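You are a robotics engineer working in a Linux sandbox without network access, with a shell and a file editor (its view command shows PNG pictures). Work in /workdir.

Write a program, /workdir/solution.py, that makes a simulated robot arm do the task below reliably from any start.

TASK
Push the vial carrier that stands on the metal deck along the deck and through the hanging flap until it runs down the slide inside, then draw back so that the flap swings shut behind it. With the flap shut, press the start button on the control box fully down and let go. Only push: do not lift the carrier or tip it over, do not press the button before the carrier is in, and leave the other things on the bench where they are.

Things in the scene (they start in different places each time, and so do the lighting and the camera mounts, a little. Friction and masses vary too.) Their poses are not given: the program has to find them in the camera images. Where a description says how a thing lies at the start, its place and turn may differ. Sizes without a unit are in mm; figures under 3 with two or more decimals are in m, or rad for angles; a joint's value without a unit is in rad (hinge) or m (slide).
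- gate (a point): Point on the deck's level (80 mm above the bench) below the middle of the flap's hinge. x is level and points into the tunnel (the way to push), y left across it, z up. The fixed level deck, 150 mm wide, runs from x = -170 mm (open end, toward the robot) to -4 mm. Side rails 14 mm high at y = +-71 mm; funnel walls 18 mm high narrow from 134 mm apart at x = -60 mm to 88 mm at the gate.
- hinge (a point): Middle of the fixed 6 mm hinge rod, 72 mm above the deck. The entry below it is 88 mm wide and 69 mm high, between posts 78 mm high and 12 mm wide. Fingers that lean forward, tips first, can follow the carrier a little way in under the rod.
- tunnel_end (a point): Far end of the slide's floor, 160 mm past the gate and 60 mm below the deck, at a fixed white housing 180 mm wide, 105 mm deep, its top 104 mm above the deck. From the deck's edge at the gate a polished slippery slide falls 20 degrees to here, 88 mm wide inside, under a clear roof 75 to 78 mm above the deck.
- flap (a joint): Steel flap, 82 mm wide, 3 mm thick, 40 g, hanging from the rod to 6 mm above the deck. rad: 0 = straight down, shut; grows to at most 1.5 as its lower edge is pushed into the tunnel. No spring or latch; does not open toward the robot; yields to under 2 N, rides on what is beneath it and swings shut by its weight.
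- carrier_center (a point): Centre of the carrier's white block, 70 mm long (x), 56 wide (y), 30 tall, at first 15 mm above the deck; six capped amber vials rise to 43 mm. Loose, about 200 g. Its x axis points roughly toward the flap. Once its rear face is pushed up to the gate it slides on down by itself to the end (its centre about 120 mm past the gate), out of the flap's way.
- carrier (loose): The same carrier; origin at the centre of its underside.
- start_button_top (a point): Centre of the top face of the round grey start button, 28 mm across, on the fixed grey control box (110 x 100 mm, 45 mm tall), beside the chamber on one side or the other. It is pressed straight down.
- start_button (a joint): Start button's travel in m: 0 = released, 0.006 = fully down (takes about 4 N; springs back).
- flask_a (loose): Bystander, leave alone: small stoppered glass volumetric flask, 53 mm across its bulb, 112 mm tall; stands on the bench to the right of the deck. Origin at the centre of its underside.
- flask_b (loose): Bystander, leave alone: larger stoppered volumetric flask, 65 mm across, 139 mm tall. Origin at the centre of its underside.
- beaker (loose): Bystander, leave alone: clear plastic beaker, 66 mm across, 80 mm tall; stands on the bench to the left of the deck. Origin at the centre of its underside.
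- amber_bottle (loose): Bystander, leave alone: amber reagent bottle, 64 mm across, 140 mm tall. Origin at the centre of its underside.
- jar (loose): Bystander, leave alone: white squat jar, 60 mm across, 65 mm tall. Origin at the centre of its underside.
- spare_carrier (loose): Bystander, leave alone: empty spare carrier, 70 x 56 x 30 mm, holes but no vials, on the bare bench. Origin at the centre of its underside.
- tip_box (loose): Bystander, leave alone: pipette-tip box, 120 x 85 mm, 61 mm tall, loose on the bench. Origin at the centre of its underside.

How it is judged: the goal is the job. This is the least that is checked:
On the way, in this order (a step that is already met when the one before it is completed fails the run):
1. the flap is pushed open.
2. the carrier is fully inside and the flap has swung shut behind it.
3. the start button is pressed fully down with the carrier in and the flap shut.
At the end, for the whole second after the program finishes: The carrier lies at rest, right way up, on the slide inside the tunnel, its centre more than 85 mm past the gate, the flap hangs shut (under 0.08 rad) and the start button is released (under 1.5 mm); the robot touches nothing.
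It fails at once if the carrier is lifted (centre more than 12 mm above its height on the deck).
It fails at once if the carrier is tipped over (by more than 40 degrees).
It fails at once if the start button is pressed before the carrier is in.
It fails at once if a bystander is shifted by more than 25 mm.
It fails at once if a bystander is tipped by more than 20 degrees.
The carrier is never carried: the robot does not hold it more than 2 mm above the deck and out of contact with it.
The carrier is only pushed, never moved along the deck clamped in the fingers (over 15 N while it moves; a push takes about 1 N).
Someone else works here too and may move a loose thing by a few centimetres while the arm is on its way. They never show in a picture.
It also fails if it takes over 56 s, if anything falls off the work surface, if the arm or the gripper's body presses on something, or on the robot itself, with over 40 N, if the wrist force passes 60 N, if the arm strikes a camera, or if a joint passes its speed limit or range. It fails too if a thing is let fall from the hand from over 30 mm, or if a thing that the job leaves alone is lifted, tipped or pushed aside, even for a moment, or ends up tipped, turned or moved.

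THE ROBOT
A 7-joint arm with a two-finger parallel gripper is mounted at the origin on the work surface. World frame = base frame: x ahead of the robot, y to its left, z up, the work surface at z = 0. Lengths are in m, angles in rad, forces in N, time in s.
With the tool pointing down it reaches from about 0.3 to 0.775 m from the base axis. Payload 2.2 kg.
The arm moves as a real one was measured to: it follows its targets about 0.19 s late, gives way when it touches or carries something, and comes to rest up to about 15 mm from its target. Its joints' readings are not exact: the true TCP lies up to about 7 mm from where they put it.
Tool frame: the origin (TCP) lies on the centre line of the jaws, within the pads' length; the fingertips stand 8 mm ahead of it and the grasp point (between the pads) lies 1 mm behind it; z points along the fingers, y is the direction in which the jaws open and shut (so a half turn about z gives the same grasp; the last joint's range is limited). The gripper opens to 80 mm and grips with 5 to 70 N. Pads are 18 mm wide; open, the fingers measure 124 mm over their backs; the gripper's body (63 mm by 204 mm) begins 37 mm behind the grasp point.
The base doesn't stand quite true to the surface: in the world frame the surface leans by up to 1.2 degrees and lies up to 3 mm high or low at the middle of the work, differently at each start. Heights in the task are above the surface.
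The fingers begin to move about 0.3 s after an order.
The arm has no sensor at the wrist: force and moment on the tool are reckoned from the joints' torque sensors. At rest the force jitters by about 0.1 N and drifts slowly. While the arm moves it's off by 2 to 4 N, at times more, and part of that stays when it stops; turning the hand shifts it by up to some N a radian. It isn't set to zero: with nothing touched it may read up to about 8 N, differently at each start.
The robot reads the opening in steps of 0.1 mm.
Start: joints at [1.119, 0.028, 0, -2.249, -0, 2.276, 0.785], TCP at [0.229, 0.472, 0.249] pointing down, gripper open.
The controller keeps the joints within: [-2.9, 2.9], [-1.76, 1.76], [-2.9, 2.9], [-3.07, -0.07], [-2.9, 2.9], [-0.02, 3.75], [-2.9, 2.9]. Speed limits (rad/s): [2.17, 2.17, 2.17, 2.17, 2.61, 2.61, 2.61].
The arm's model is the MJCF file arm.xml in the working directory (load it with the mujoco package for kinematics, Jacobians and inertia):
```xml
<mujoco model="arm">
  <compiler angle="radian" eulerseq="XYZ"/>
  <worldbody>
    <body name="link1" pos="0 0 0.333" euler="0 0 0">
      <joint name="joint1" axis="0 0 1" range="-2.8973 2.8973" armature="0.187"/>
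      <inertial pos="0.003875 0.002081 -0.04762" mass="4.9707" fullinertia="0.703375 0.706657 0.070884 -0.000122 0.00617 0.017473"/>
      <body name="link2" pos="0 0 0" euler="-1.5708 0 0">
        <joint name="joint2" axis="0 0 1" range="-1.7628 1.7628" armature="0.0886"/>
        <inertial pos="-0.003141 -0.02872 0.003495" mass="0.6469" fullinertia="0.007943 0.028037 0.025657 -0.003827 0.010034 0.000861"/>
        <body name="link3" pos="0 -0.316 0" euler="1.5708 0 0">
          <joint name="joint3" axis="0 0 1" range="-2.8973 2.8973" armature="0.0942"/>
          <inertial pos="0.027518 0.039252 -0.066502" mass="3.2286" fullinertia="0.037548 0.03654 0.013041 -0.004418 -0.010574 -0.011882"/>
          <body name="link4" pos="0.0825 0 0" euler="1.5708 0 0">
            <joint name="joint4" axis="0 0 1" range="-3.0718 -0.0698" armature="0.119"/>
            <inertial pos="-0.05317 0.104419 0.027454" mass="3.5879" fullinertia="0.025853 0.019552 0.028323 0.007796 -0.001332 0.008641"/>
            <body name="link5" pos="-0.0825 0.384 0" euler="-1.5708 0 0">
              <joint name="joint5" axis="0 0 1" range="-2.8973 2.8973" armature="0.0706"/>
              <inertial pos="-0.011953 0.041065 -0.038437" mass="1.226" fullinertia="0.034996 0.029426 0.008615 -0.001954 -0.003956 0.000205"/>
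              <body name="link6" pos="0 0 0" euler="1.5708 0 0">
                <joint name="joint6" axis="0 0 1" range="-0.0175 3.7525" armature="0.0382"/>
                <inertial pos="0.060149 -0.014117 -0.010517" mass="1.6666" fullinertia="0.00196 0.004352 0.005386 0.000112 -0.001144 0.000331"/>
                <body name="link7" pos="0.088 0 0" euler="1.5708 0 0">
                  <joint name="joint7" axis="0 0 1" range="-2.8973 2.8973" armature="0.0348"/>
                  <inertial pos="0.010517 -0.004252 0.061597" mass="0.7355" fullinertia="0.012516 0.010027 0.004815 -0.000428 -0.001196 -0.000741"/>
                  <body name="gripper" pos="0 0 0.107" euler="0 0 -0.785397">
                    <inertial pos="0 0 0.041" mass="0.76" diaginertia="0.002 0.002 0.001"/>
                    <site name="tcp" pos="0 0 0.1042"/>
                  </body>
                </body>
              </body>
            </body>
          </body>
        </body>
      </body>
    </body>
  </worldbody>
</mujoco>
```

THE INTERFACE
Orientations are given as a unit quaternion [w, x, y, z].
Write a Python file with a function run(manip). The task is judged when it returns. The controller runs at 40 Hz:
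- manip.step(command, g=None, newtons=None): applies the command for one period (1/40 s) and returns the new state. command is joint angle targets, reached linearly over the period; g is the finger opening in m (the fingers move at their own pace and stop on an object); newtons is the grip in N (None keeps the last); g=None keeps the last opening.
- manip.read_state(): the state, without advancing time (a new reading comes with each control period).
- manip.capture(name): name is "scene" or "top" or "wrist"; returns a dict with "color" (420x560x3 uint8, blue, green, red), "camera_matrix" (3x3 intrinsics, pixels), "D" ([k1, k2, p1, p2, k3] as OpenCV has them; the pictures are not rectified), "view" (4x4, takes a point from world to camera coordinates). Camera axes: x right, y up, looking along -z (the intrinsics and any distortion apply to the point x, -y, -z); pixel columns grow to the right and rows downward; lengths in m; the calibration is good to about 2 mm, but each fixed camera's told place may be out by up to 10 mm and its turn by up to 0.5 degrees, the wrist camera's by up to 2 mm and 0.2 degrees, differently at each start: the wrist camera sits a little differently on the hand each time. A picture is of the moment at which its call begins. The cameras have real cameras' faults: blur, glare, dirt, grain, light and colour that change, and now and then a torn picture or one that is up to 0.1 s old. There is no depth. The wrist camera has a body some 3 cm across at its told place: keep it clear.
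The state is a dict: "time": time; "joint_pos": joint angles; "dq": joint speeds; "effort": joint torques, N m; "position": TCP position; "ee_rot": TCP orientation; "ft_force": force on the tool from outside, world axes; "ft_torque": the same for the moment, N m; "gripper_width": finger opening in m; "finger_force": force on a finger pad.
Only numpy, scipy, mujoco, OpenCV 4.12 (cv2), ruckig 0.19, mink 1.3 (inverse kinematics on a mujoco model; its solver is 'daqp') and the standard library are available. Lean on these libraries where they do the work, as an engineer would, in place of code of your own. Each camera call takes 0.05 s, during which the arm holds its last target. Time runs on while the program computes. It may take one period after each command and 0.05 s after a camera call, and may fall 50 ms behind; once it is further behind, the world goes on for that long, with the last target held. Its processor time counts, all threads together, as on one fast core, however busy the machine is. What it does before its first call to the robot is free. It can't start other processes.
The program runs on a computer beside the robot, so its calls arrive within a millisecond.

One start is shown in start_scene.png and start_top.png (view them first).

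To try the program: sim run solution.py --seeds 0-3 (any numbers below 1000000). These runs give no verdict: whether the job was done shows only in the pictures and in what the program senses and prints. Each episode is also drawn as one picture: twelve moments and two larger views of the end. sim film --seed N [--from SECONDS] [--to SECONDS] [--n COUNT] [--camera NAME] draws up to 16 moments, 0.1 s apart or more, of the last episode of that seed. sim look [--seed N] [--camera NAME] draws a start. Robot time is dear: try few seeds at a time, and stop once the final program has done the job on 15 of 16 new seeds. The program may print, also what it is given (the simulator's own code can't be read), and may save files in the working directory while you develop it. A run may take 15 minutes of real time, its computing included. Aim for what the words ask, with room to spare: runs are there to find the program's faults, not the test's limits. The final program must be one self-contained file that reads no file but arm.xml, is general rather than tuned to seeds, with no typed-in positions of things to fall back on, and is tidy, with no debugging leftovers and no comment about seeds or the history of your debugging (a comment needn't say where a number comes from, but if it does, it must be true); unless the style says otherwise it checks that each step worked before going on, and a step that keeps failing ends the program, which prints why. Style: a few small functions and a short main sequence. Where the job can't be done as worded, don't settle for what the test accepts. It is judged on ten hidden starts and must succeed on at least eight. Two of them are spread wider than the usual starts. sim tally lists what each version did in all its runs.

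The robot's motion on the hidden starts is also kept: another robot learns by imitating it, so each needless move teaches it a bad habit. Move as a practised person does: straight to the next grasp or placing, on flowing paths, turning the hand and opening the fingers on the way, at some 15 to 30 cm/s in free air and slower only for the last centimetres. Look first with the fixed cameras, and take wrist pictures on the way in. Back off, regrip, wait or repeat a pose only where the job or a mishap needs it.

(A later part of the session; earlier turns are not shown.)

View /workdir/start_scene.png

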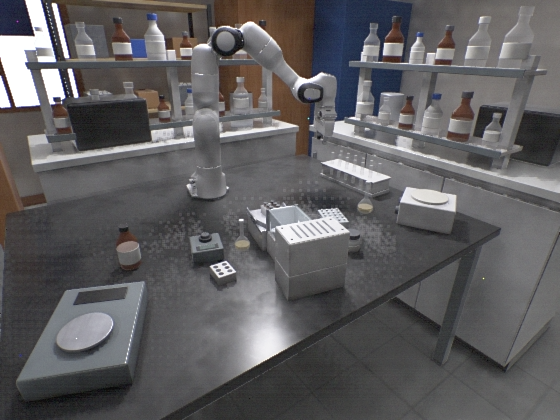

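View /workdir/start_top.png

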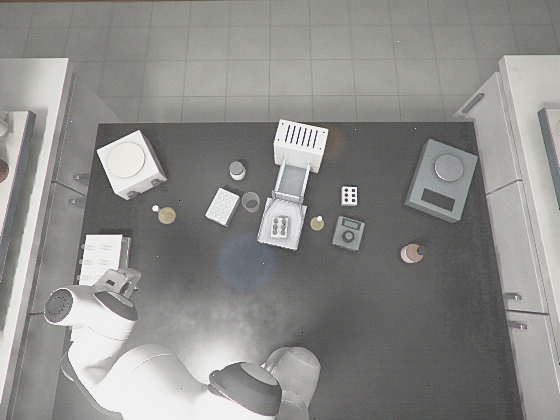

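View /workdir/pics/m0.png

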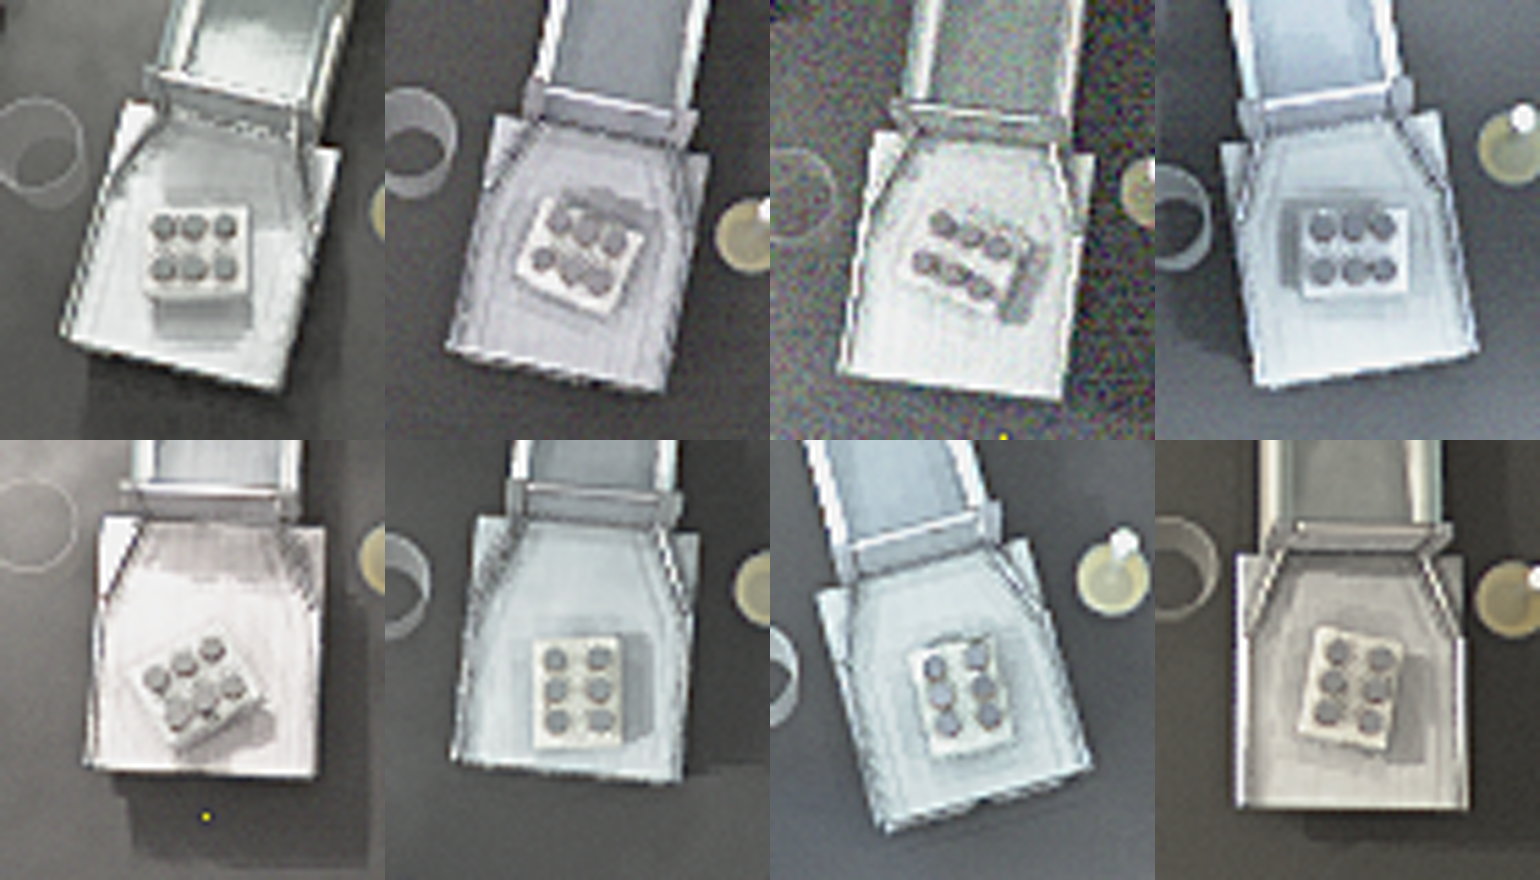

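```bash
cd /workdir; mv grab0.pkl data/; cat > dev/util.py <<'E'
import cv2,numpy as np,pickle
def project(s,P):
    c=P@s['view'][:3,:3].T+s['view'][:3,3]
    x,y=c[...,0]/-c[...,2],c[...,1]/c[...,2]
    k1,k2,p1,p2,k3=s['D'];r=x*x+y*y;f=1+r*(k1+r*(k2+r*k3));K=s['camera_matrix']
    return np.stack([K[0,0]*(x*f+2*p1*x*y+p2*(r+2*x*x))+K[0,2],K[1,1]*(y*f+p1*(r+2*y*y)+2*p2*x*y)+K[1,2]],-1)
def rect(s,T,z,xr,yr,res,grid=0.02):
    xs=np.arange(xr[1],xr[0],-res);ys=np.arange(yr[1],yr[0],-res)
    X,Y=np.meshgrid(xs,ys,indexing='ij');P=np.stack([X,Y,X*0+z],-1)@T[:3,:3].T+T[:3,3]
    im=cv2.remap(s['color'],project(s,P).astype('f4'),None,cv2.INTER_CUBIC)
    if grid:
      for x in np.arange(np.ceil(xr[0]/grid),xr[1]/grid)*grid:
        r=int(round((xr[1]-x)/res));cv2.putText(im,f'{x*1000:.0f}',(0,r+4),0,.35,(0,0,255))
        for y in np.arange(np.ceil(yr[0]/grid),yr[1]/grid)*grid:
          c=int(round((yr[1]-y)/res));cv2.circle(im,(c,r),1,(0,0,255),-1);cv2.putText(im,f'{y*1000:.0f}',(c-10,10),0,.35,(0,0,255))
    return im
def pose(x,y,z,a):
    T=np.eye(4);T[:2,:2]=[[np.cos(a),-np.sin(a)],[np.sin(a),np.cos(a)]];T[:3,3]=x,y,z;return T
E
cd dev; python - <<'E'
from util import *
d=pickle.load(open('../data/grab0.pkl','rb'))
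cv2.imwrite('../pics/m0.png',np.hstack([rect(d['top'],np.eye(4),z,(.3,.9),(-.2,.35),.0007,.05) for z in (.08,.184)]))
E
```

View /workdir/pics/m0.png

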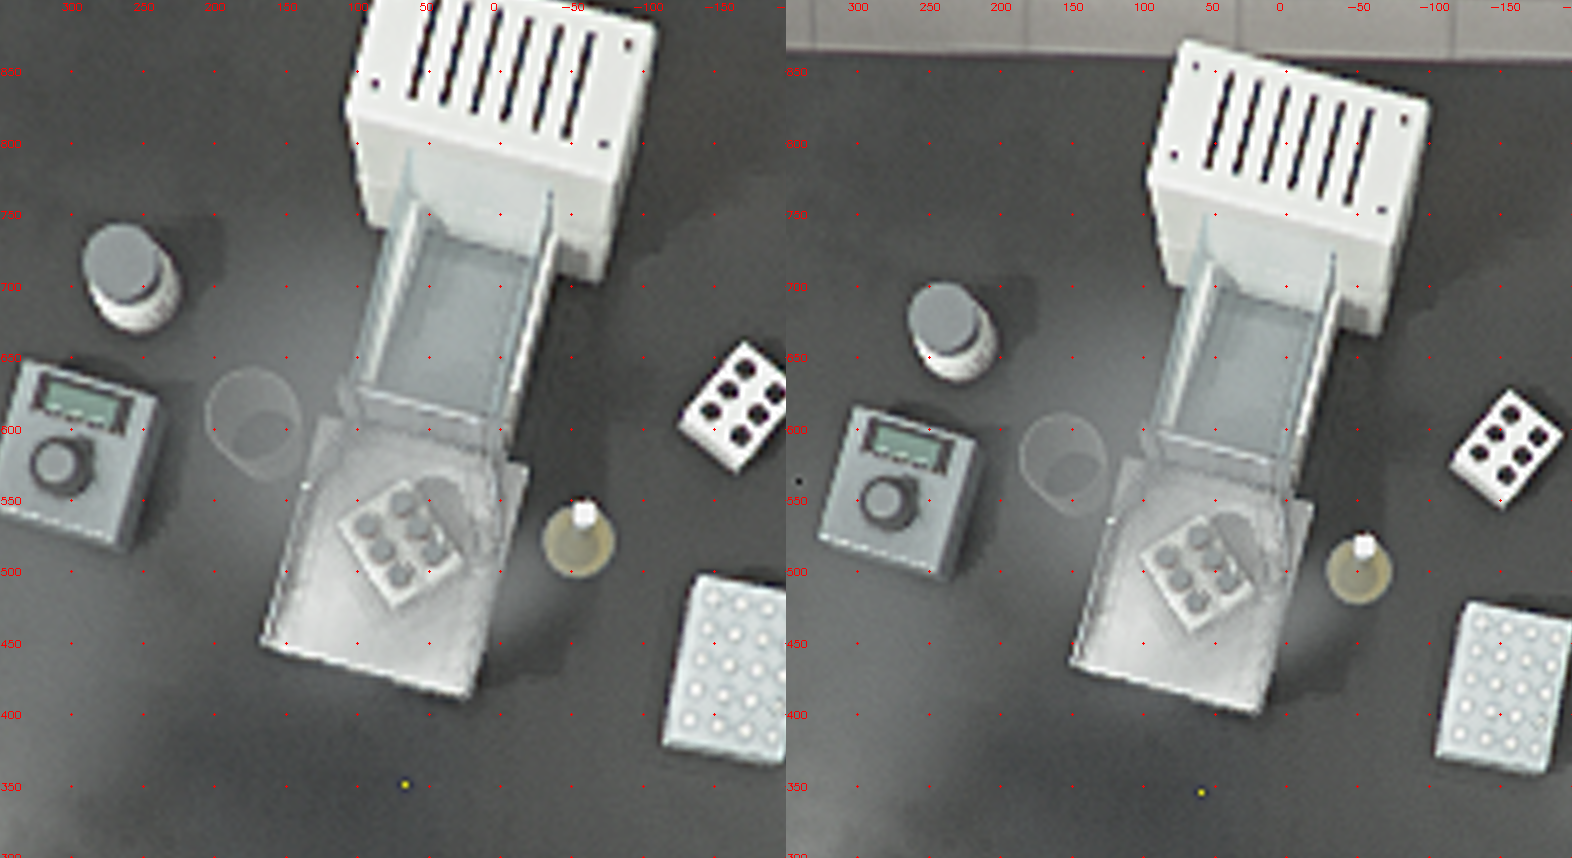

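```bash
cd /workdir; cat > dev/grab.py <<'E'
import numpy as np, pickle, mujoco
from scipy.spatial.transform import Rotation as Ro
m=mujoco.MjModel.from_xml_path('arm.xml');d=mujoco.MjData(m)
def R(yaw,lean): return (Ro.from_euler('ZY',[yaw,-lean])*Ro.from_euler('x',np.pi)).as_matrix()
def ik(q,p):
    q=q.copy();J=np.zeros((6,7));Rt=R(p[3],p[4])
    for i in range(4):
        d.qpos[:]=q;mujoco.mj_kinematics(m,d);mujoco.mj_comPos(m,d);mujoco.mj_jacSite(m,d,J[:3],J[3:],0)
        e=np.r_[p[:3]-d.site_xpos[0],Ro.from_matrix(Rt@d.site_xmat[0].reshape(3,3).T).as_rotvec()]
        Ji=np.linalg.pinv(J);n=np.zeros(7);n[2]=-.1*q[2]
        q+=Ji@e+n-Ji@J@n
    return q
def run(manip):
    s=manip.read_state();q=s['joint_pos'];p=np.r_[s['position'],1.119,0];log=[];shots=[]
    a=np.radians(-14)
    def G(x,y,z,l): return np.array([.595+x*np.cos(a)-y*np.sin(a),.05+x*np.sin(a)+y*np.cos(a),.08+z,a,np.radians(l)])
    for t,T in ((np.array([.5,.3,.2,0,0]),2),(G(-.16,0,.13,25),1.8),(G(-.16,0,.07,35),1),(G(-.16,0,.035,40),1)):
        n=int(T*40)
        for i in range(n+20):
            u=min(1,(i+1)/n);u=u**3*(10-15*u+6*u*u);c=p+(t-p)*u;q=ik(q,c);s=manip.step(q,g=.02);log.append((c,q,s))
            if i in(n//2,n+19): shots.append((manip.read_state(),manip.capture('wrist'),manip.capture('top'),manip.capture('scene')))
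        p=t;print(np.round(s['position']-t[:3],4),np.round(q,2),np.round(s['joint_pos']-q,4))
    pickle.dump((log,shots),open('data/g1.pkl','wb'))
E
sim run dev/grab.py --seeds 0; cd dev; python - <<'E'
from util import *
from scipy.spatial.transform import Rotation as Ro
log,shots=pickle.load(open('../data/g1.pkl','rb'))
np.set_printoptions(precision=4,suppress=True)
for s,w,t,_ in shots:
    T=np.eye(4);T[:3,:3]=Ro.from_quat(np.roll(s['ee_rot'],-1)).as_matrix();T[:3,3]=s['position']
    M=np.linalg.inv(T)@np.linalg.inv(w['view']);print(M[:3,3],Ro.from_matrix(M[:3,:3]).as_euler('xyz',degrees=True),s['ft_force'])
cv2.imwrite('../pics/m0.png',cv2.resize(np.vstack([np.hstack([shots[i][1]['color'] for i in r]) for r in((1,3),(5,7))]),None,fx=1.4,fy=1.4))
E
```

View /workdir/pics/m0.png

```text
seed 0: ran (10.3 s)
  peaks (forces smoothed over 0.04 s; joint_speed as a share of its limit): {'wrist_N': 2.27, 'joint_speed': 0.88}
  printed:
    [-0.0046 -0.0035 -0.003 ] [ 0.54  0.26 -0.   -2.08  0.    2.33  1.33] [ 0.0186 -0.0058 -0.0191 -0.0147 -0.     -0.0017 -0.0113]
    [ 0.0018 -0.0002 -0.0071] [ 0.15 -0.19  0.   -2.75 -0.75  2.9   1.87] [ 0.0205  0.0261 -0.0135  0.0165  0.0234 -0.0223 -0.0218]
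    [-0.0055  0.0002 -0.0031] [ 0.11  0.02  0.   -2.61 -1.9   2.93  2.99] [-0.0176 -0.0005  0.0122 -0.011   0.0238  0.0133 -0.1158]
    [-0.0057 -0.0002 -0.0023] [ 0.18  0.12  0.   -2.58 -2.23  2.8   3.37] [-0.0168 -0.0026  0.0122 -0.0091  0.0217  0.0133 -0.4971]
seed 0 drawn, picture: /workdir/pics/film_2_0.png
1 run
[ 0.0777 -0.0206 -0.0839] [158.9206   0.0378  90.113 ] [ 4.522   4.3766 -5.3515]
[ 0.0777 -0.0206 -0.0839] [158.9206   0.0379  90.1124] [ 4.8204  0.5541 -7.9362]
[ 0.0818 -0.037  -0.0805] [157.1736  -0.2109  89.1459] [ 6.0417  1.1938 -6.9713]
[ 0.0777 -0.0206 -0.0839] [158.9204   0.038   90.1124] [ 5.0683 -0.8945 -5.0663]
[ 0.0777 -0.0206 -0.0839] [158.9203   0.0379  90.1118] [ 6.5999 -1.3538 -3.0614]
[ 0.0777 -0.0206 -0.0839] [158.9211   0.0372  90.1124] [ 3.332   0.85   -3.6269]
[ 0.0777 -0.0206 -0.0839] [158.9205   0.038   90.1124] [ 6.1136  1.8978 -4.0713]
[ 0.0777 -0.0206 -0.0839] [158.92     0.0379  90.1122] [ 4.1253  0.8771 -2.5005]
```

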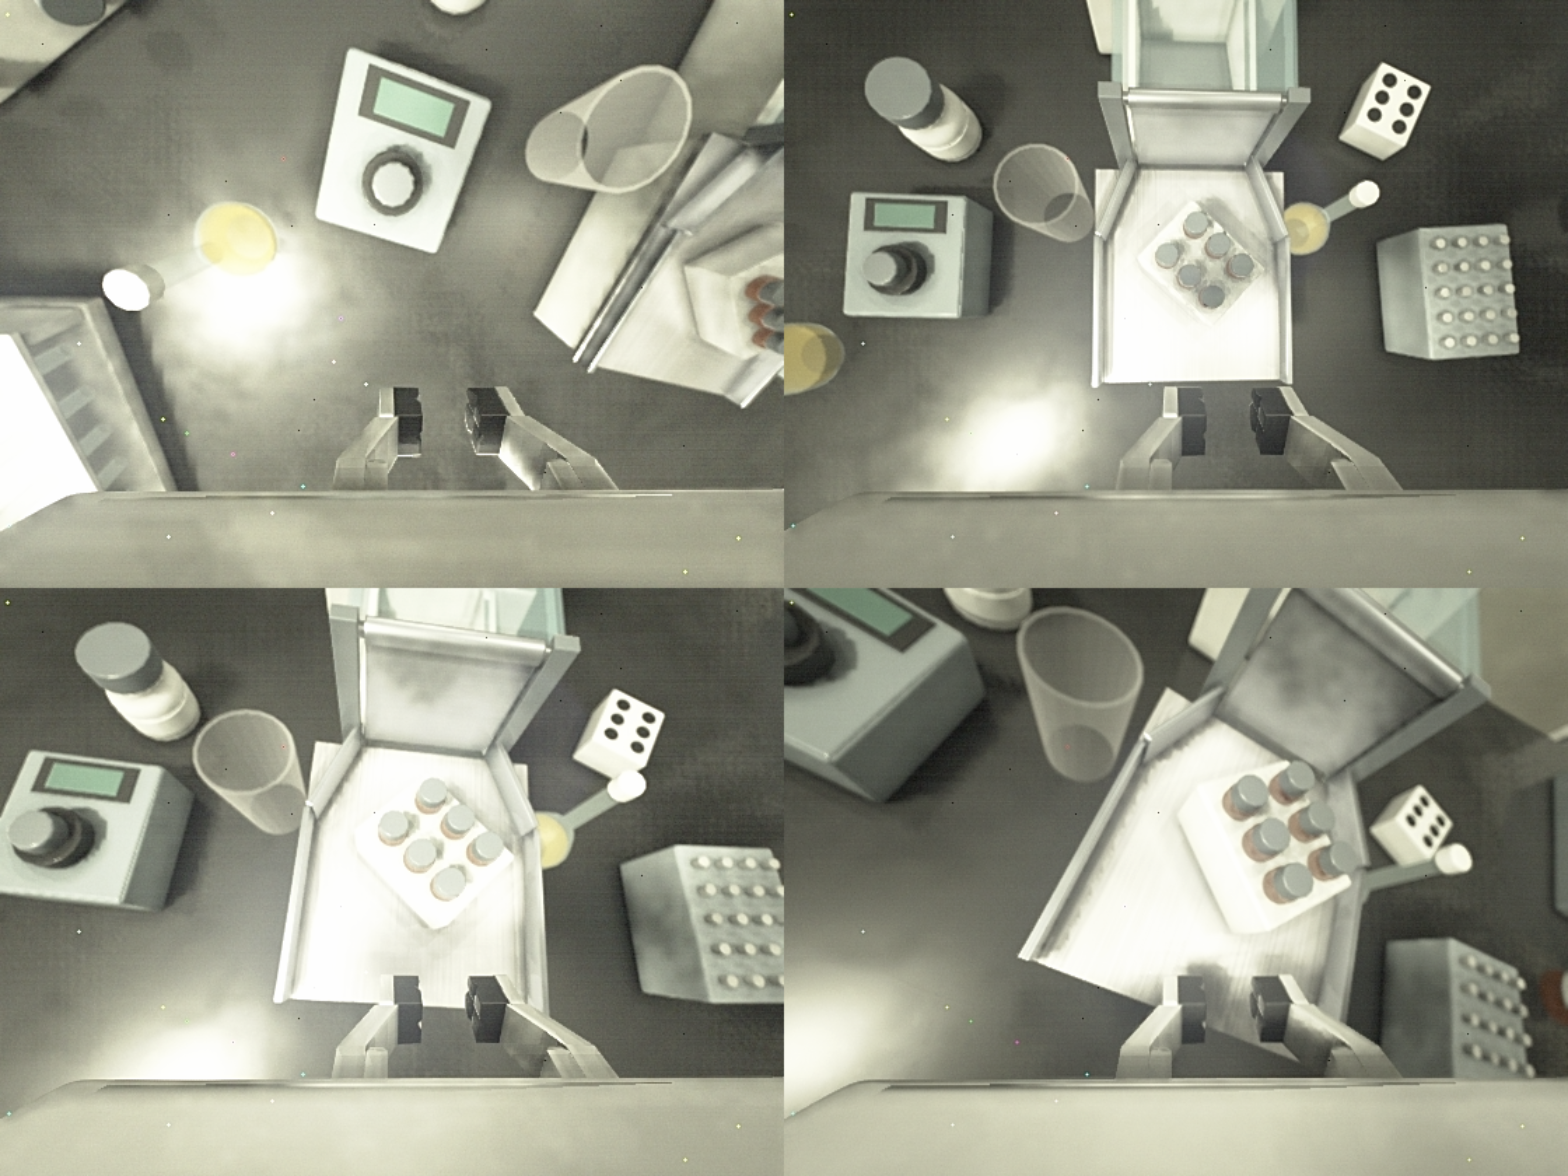

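```bash
cd /workdir/dev; cat >> util.py <<'E'
def plot(series,w=1400,h=150):
    rows=[]
    for name,ys in series:
        im=np.full((h,w,3),255,'u1');lo=min(np.min(y) for y in ys);hi=max(np.max(y) for y in ys)+1e-9
        f=lambda v:(h-5-(v-lo)/(hi-lo)*(h-10))
        cv2.line(im,(0,int(f(0))),(w,int(f(0))),(180,180,180));cv2.line(im,(0,0),(w,0),(0,0,0))
        for y,c in zip(ys,[(255,0,0),(0,0,255),(0,150,0),(0,0,0)]):
            cv2.polylines(im,[np.c_[np.linspace(0,w,len(y)),f(np.array(y))].astype('i4')],False,c,1,cv2.LINE_AA)
        cv2.putText(im,f'{name} {lo:.4f}..{hi:.4f}',(5,15),0,.5,(0,0,0));rows.append(im)
    return np.vstack(rows)
E
python - <<'E'
from util import *
log,shots=pickle.load(open('../data/g1.pkl','rb'))
qc=np.array([l[1] for l in log]);q=np.array([l[2]['joint_pos'] for l in log]);dq=np.array([l[2]['dq'] for l in log])
qc=np.clip(qc,-2.897,[2.897]*5+[3.75,2.897])
S=[]
for j in range(7):
    e=qc[:,j]-q[:,j];v=dq[:,j];mv=abs(v)>.02;a=np.gradient(v)*40
    A=np.c_[v,np.sign(v),v*0+1,a]
    c=np.linalg.lstsq(A[mv],e[mv],rcond=None)[0];print(j,c.round(4),np.std((A@c-e)[mv]).round(4))
    S.append((f'j{j+1}',[np.clip(e-c[0]*v-c[3]*a,-.05,.05),np.clip(v*.1,-.05,.05)]))
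cv2.imwrite('../pics/m1.png',plot(S))
G=pose(.595,.05,.08,np.radians(-14));w=shots[3][1]
cv2.imwrite('../pics/m0.png',np.hstack([rect(w,G,z,(-.2,.06),(-.11,.11),.0004,.02) for z in (0,.014,.075)]))
E
cd ..; python - <<'E'
import sys;sys.path.insert(0,'dev')
from grab import *
np.set_printoptions(precision=2,suppress=True)
for gx in(.5,.56,.62,.68):
 for dy in (0,.35,.55):
  for x in(-.15,0):
   q=np.array([0,.1,0,-2.7,0,3.5,.78])
   for u in np.linspace(0,1,20): q=ik(q,np.array([gx+x*np.cos(dy),x*np.sin(dy),.1,dy*u,np.radians(42)]))
   print(gx,dy,x,q)
E
```

View /workdir/pics/m0.png

View /workdir/pics/m1.png

View /workdir/pics/film_2_0.png

```text
0 [ 0.1517  0.0192 -0.0019  0.0091] 0.0075
1 [ 0.2264  0.0203 -0.0151  0.022 ] 0.0086
2 [0.1248 0.0109 0.0093 0.0105] 0.0018
3 [ 0.2513  0.012  -0.0016  0.0158] 0.011
4 [ 0.1702  0.0152 -0.0152  0.0055] 0.0295
5 [0.1929 0.0172 0.0039 0.0062] 0.0096
6 [0.1836 0.0117 0.0117 0.0064] 0.026
0.5 0 -0.15 [-0.    0.43  0.   -3.09  0.    4.25  0.79]
0.5 0 0 [-0.    0.45  0.   -2.69  0.    3.88  0.79]
0.5 0.35 -0.15 [-0.54  0.4  -0.03 -2.98 -0.76  4.04  0.56]
0.5 0.35 0 [-0.25  0.47  0.01 -2.63 -0.61  3.83  0.82]
0.5 0.55 -0.15 [-0.73  0.43 -0.02 -2.78 -1.23  3.9   0.7 ]
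0.5 0.55 0 [-0.38  0.5   0.03 -2.52 -1.    3.79  0.92]
0.56 0 -0.15 [-0.    0.41  0.   -2.94  0.    4.08  0.79]
0.56 0 0 [-0.    0.51  0.   -2.52  0.    3.75  0.79]
0.56 0.35 -0.15 [-0.46  0.42 -0.01 -2.82 -0.76  3.94  0.69]
0.56 0.35 0 [-0.27  0.54  0.05 -2.43 -0.68  3.72  0.92]
0.56 0.55 -0.15 [-0.64  0.47  0.   -2.61 -1.25  3.85  0.87]
0.56 0.55 0 [-0.41  0.59  0.1  -2.3  -1.15  3.69  1.11]
0.62 0 -0.15 [-0.    0.43  0.   -2.78  0.    3.94  0.79]
0.62 0 0 [-0.    0.58  0.   -2.32  0.    3.64  0.79]
0.62 0.35 -0.15 [-0.42  0.46  0.01 -2.64 -0.79  3.84  0.82]
0.62 0.35 0 [-0.34  0.63  0.14 -2.22 -0.78  3.59  1.01]
0.62 0.55 -0.15 [-0.58  0.54  0.03 -2.4  -1.33  3.79  1.07]
0.62 0.55 0 [-0.59  0.73  0.32 -2.02 -1.47  3.51  1.39]
0.68 0 -0.15 [-0.    0.47  0.   -2.61  0.    3.81  0.79]
0.68 0 0 [-0.    0.67  0.   -2.11  0.    3.52  0.79]
0.68 0.35 -0.15 [-0.41  0.53  0.04 -2.44 -0.86  3.74  0.96]
0.68 0.35 0 [-0.48  0.75  0.33 -2.01 -0.79  3.42  0.97]
0.68 0.55 -0.15 [-0.54  0.63  0.05 -2.16 -1.48  3.74  1.31]
0.68 0.55 0 [-0.87  0.93  0.74 -1.97 -0.95  3.2   0.69]
```

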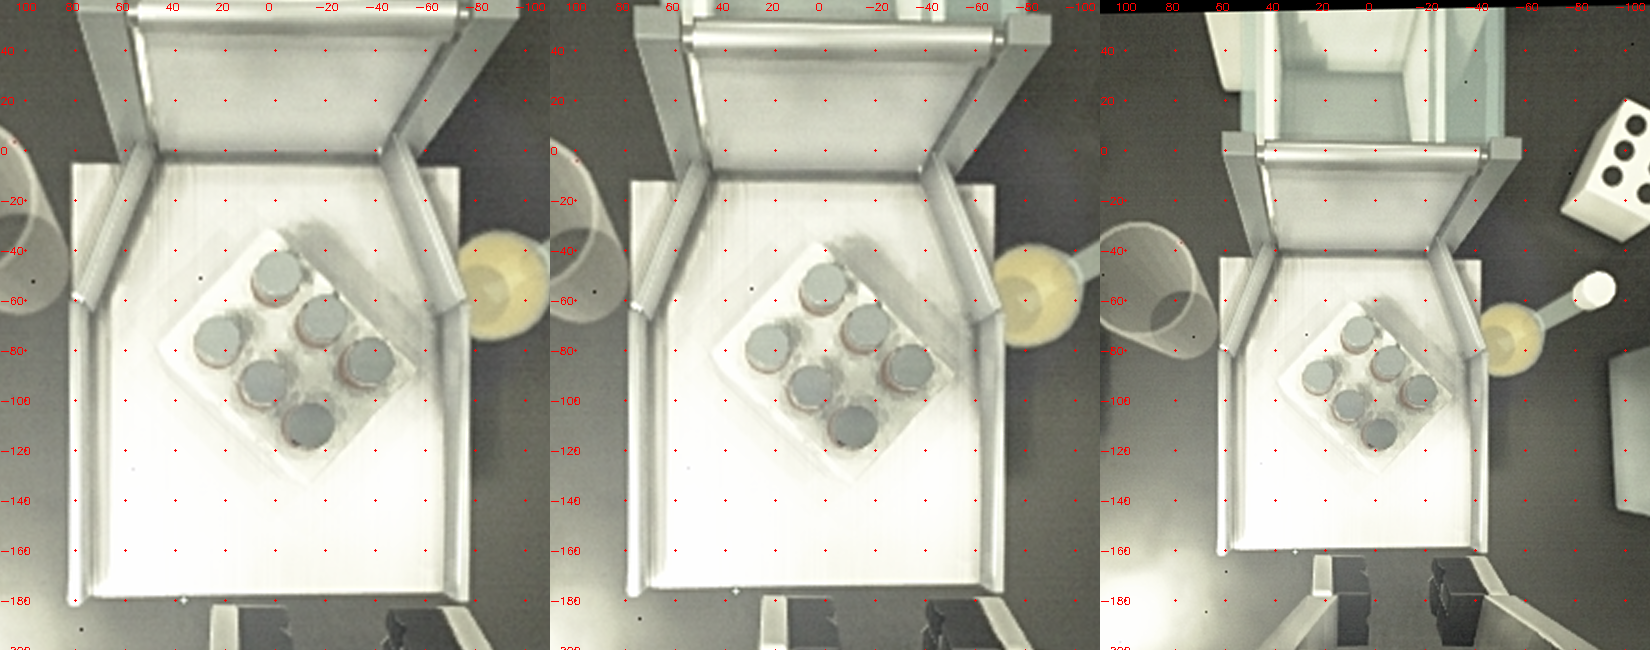

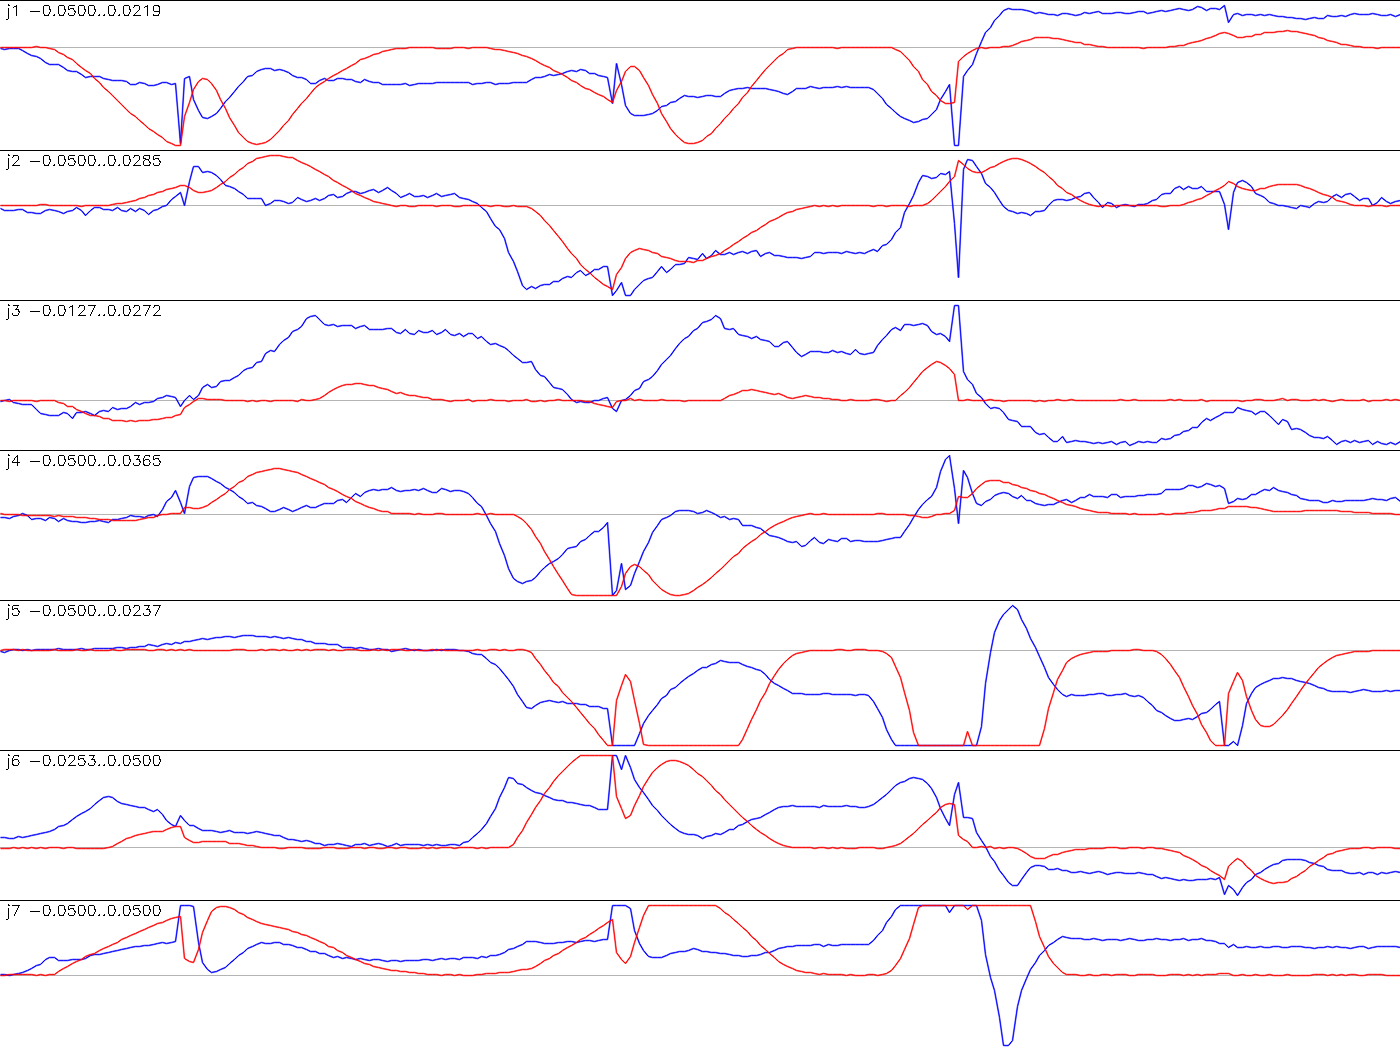

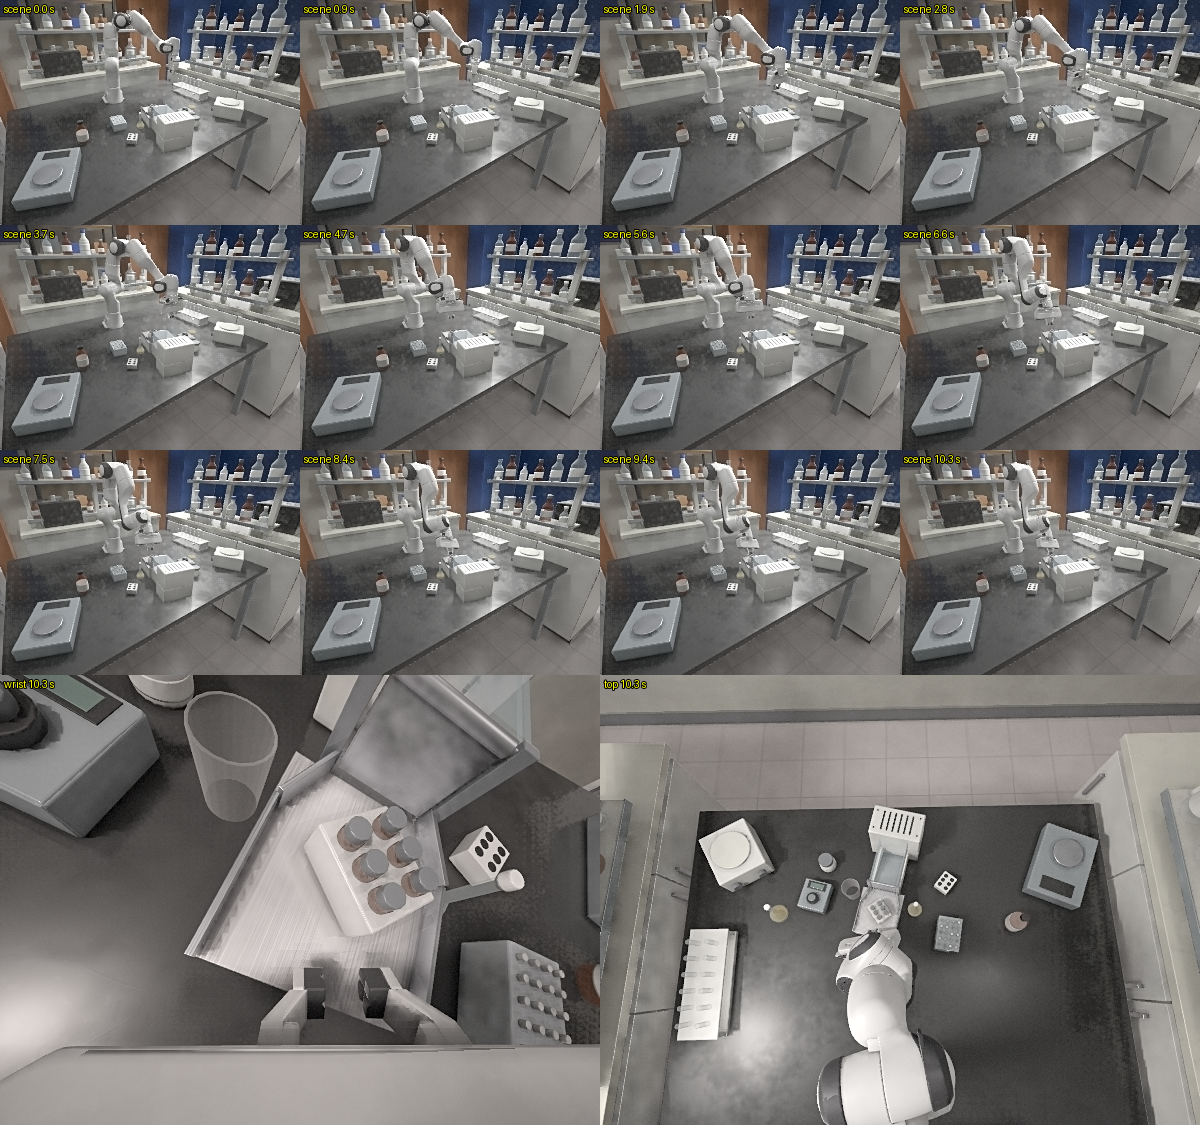

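```bash
cd /workdir/dev; cat > vis.py <<'E'
import cv2,numpy as np
from scipy.optimize import least_squares
from scipy.spatial.transform import Rotation
from util import project
def pose(x=0.,y=0.,z=0.,yaw=0.,pitch=0.,roll=0.):
    T=np.eye(4);T[:3,:3]=Rotation.from_euler("ZYX",[yaw,pitch,roll]).as_matrix();T[:3,3]=x,y,z;return T
def apply(T,p): return np.asarray(p)@T[:3,:3].T+T[:3,3]
def line(a,b,n):
    a,b=np.array(a)/1e3,np.array(b)/1e3
    p=a+np.outer((np.arange(n)+.5)/n,b-a)
    return np.stack([p,p+1e-3*(b-a)/np.linalg.norm(b-a)],1)
def mirrored(e): return np.vstack([e,e[:,::-1]*[1,-1,1]])
def refine(shot,edges,T,sig,reaches=(8,4,3)):
    grey=cv2.GaussianBlur(cv2.cvtColor(shot['color'],cv2.COLOR_BGR2GRAY).astype('f4'),(0,0),1.)
    x=np.zeros(6)
    for reach in reaches:
        px=project(shot,apply(T@pose(*x*sig),edges));t=px[:,1]-px[:,0];t/=np.linalg.norm(t,axis=1,keepdims=True)
        n=np.c_[t[:,1],-t[:,0]];o=np.arange(-reach-.5,reach+.6,.25)
        prof=cv2.remap(grey,(px[:,:1]+o[:,None]*n[:,None]).astype('f4'),None,cv2.INTER_CUBIC,borderValue=np.nan)
        rise=np.nan_to_num(prof[:,4:]-prof[:,:-4]);o=o[2:-2]
        k=(rise*np.exp(-.5*(o/reach)**2)).argmax(1);ok=(rise[np.arange(len(k)),k]>2)&(abs(o[k])<reach)
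        f=px[:,0]+o[k,None]*n
        r=lambda x:np.r_[((project(shot,apply(T@pose(*x*sig),edges[:,0]))-f)*n).sum(1)[ok],.5*x]
        sol=least_squares(r,x,loss='cauchy',f_scale=.7);x=sol.x
    res=np.full(len(k),np.nan);res[ok]=sol.fun[:-6]
    return T@pose(*x*sig),res,f
E
python - <<'E'
from util import *
from vis import *
np.set_printoptions(precision=2,suppress=True,linewidth=150)
log,shots=pickle.load(open('../data/g1.pkl','rb'))
parts=[line((-170,65,0),(-170,0,0),8),line((-65,73,14),(-168,73,14),8),line((-6,75,0),(-35,75,0),8),line((-4,60,0),(-4,74,0),8),line((-6,56,76),(-6,56,20),8),line((6,56,78),(-6,56,78),8)]
E=mirrored(np.vstack(parts))
G=pose(.595,.053,.085,np.radians(-14));ims=[];Ts={}
for i in(3,4,5,6,7):
    w=shots[i][1];T,res,f=refine(w,E,G,np.array([.01,.01,.01,.05,.02,.02]));Ts[i]=T
    print(T[:3,3]*1e3,Rotation.from_matrix(T[:3,:3]).as_euler('ZYX',degrees=True),np.nanmedian(res.reshape(-1,8),1))
    im=cv2.resize(w['color'],None,fx=2,fy=2)
    for p in project(w,apply(T,E[:,0])): cv2.circle(im,tuple(np.round(p*2+.5).astype(int)),1,(0,0,255),-1)
    ims.append(im[:650,300:850])
cv2.imwrite('../pics/m0.png',np.hstack([ims[0],ims[2],rect(shots[5][1],Ts[5]@pose(-.085,0,0,np.radians(45)),.043,(-.065,.065),(-.055,.055),.0002,.01)[:650]]))
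B=pose(.57,.30,0.005,np.radians(-16))
cv2.imwrite('../pics/m1.png',np.vstack([np.hstack([rect(shots[i][1],B,z,(-.075,.085),(-.075,.075),.0003,.01) for i in(1,3,5)]) for z in (.045,.062)]))
E
```

View /workdir/pics/m0.png

View /workdir/pics/m1.png

```text
[590.66  55.4   87.38] [-13.88   0.21   1.32] [ 0.25 -0.26 -0.01 -0.01 -0.22  0.05  0.01 -0.48  0.28  0.02 -0.51  0.24]
[589.87  55.91  86.51] [-13.79   0.23   1.43] [ 0.63 -0.27 -0.02 -0.01 -0.27 -0.03  0.13 -0.38  0.26 -0.02 -0.58  0.28]
[587.5   55.37  84.27] [-13.61   0.39   1.47] [ 0.63 -0.25 -0.04  0.03 -0.5   1.27 -0.3  -0.29  0.29 -0.21 -0.76  0.12]
[587.45  55.12  83.83] [-13.54   0.47   1.19] [ 0.36 -0.32 -0.05  0.15 -0.27   nan  0.02 -0.43  0.03 -0.22 -0.69  0.02]
[587.18  54.23  85.25] [-13.55  -0.92   0.11] [ 0.23 -0.23 -0.42  0.18  0.34   nan  0.14 -0.63  0.36  0.24 -0.66   nan]
<stdin>:10: RuntimeWarning: All-NaN slice encountered
```

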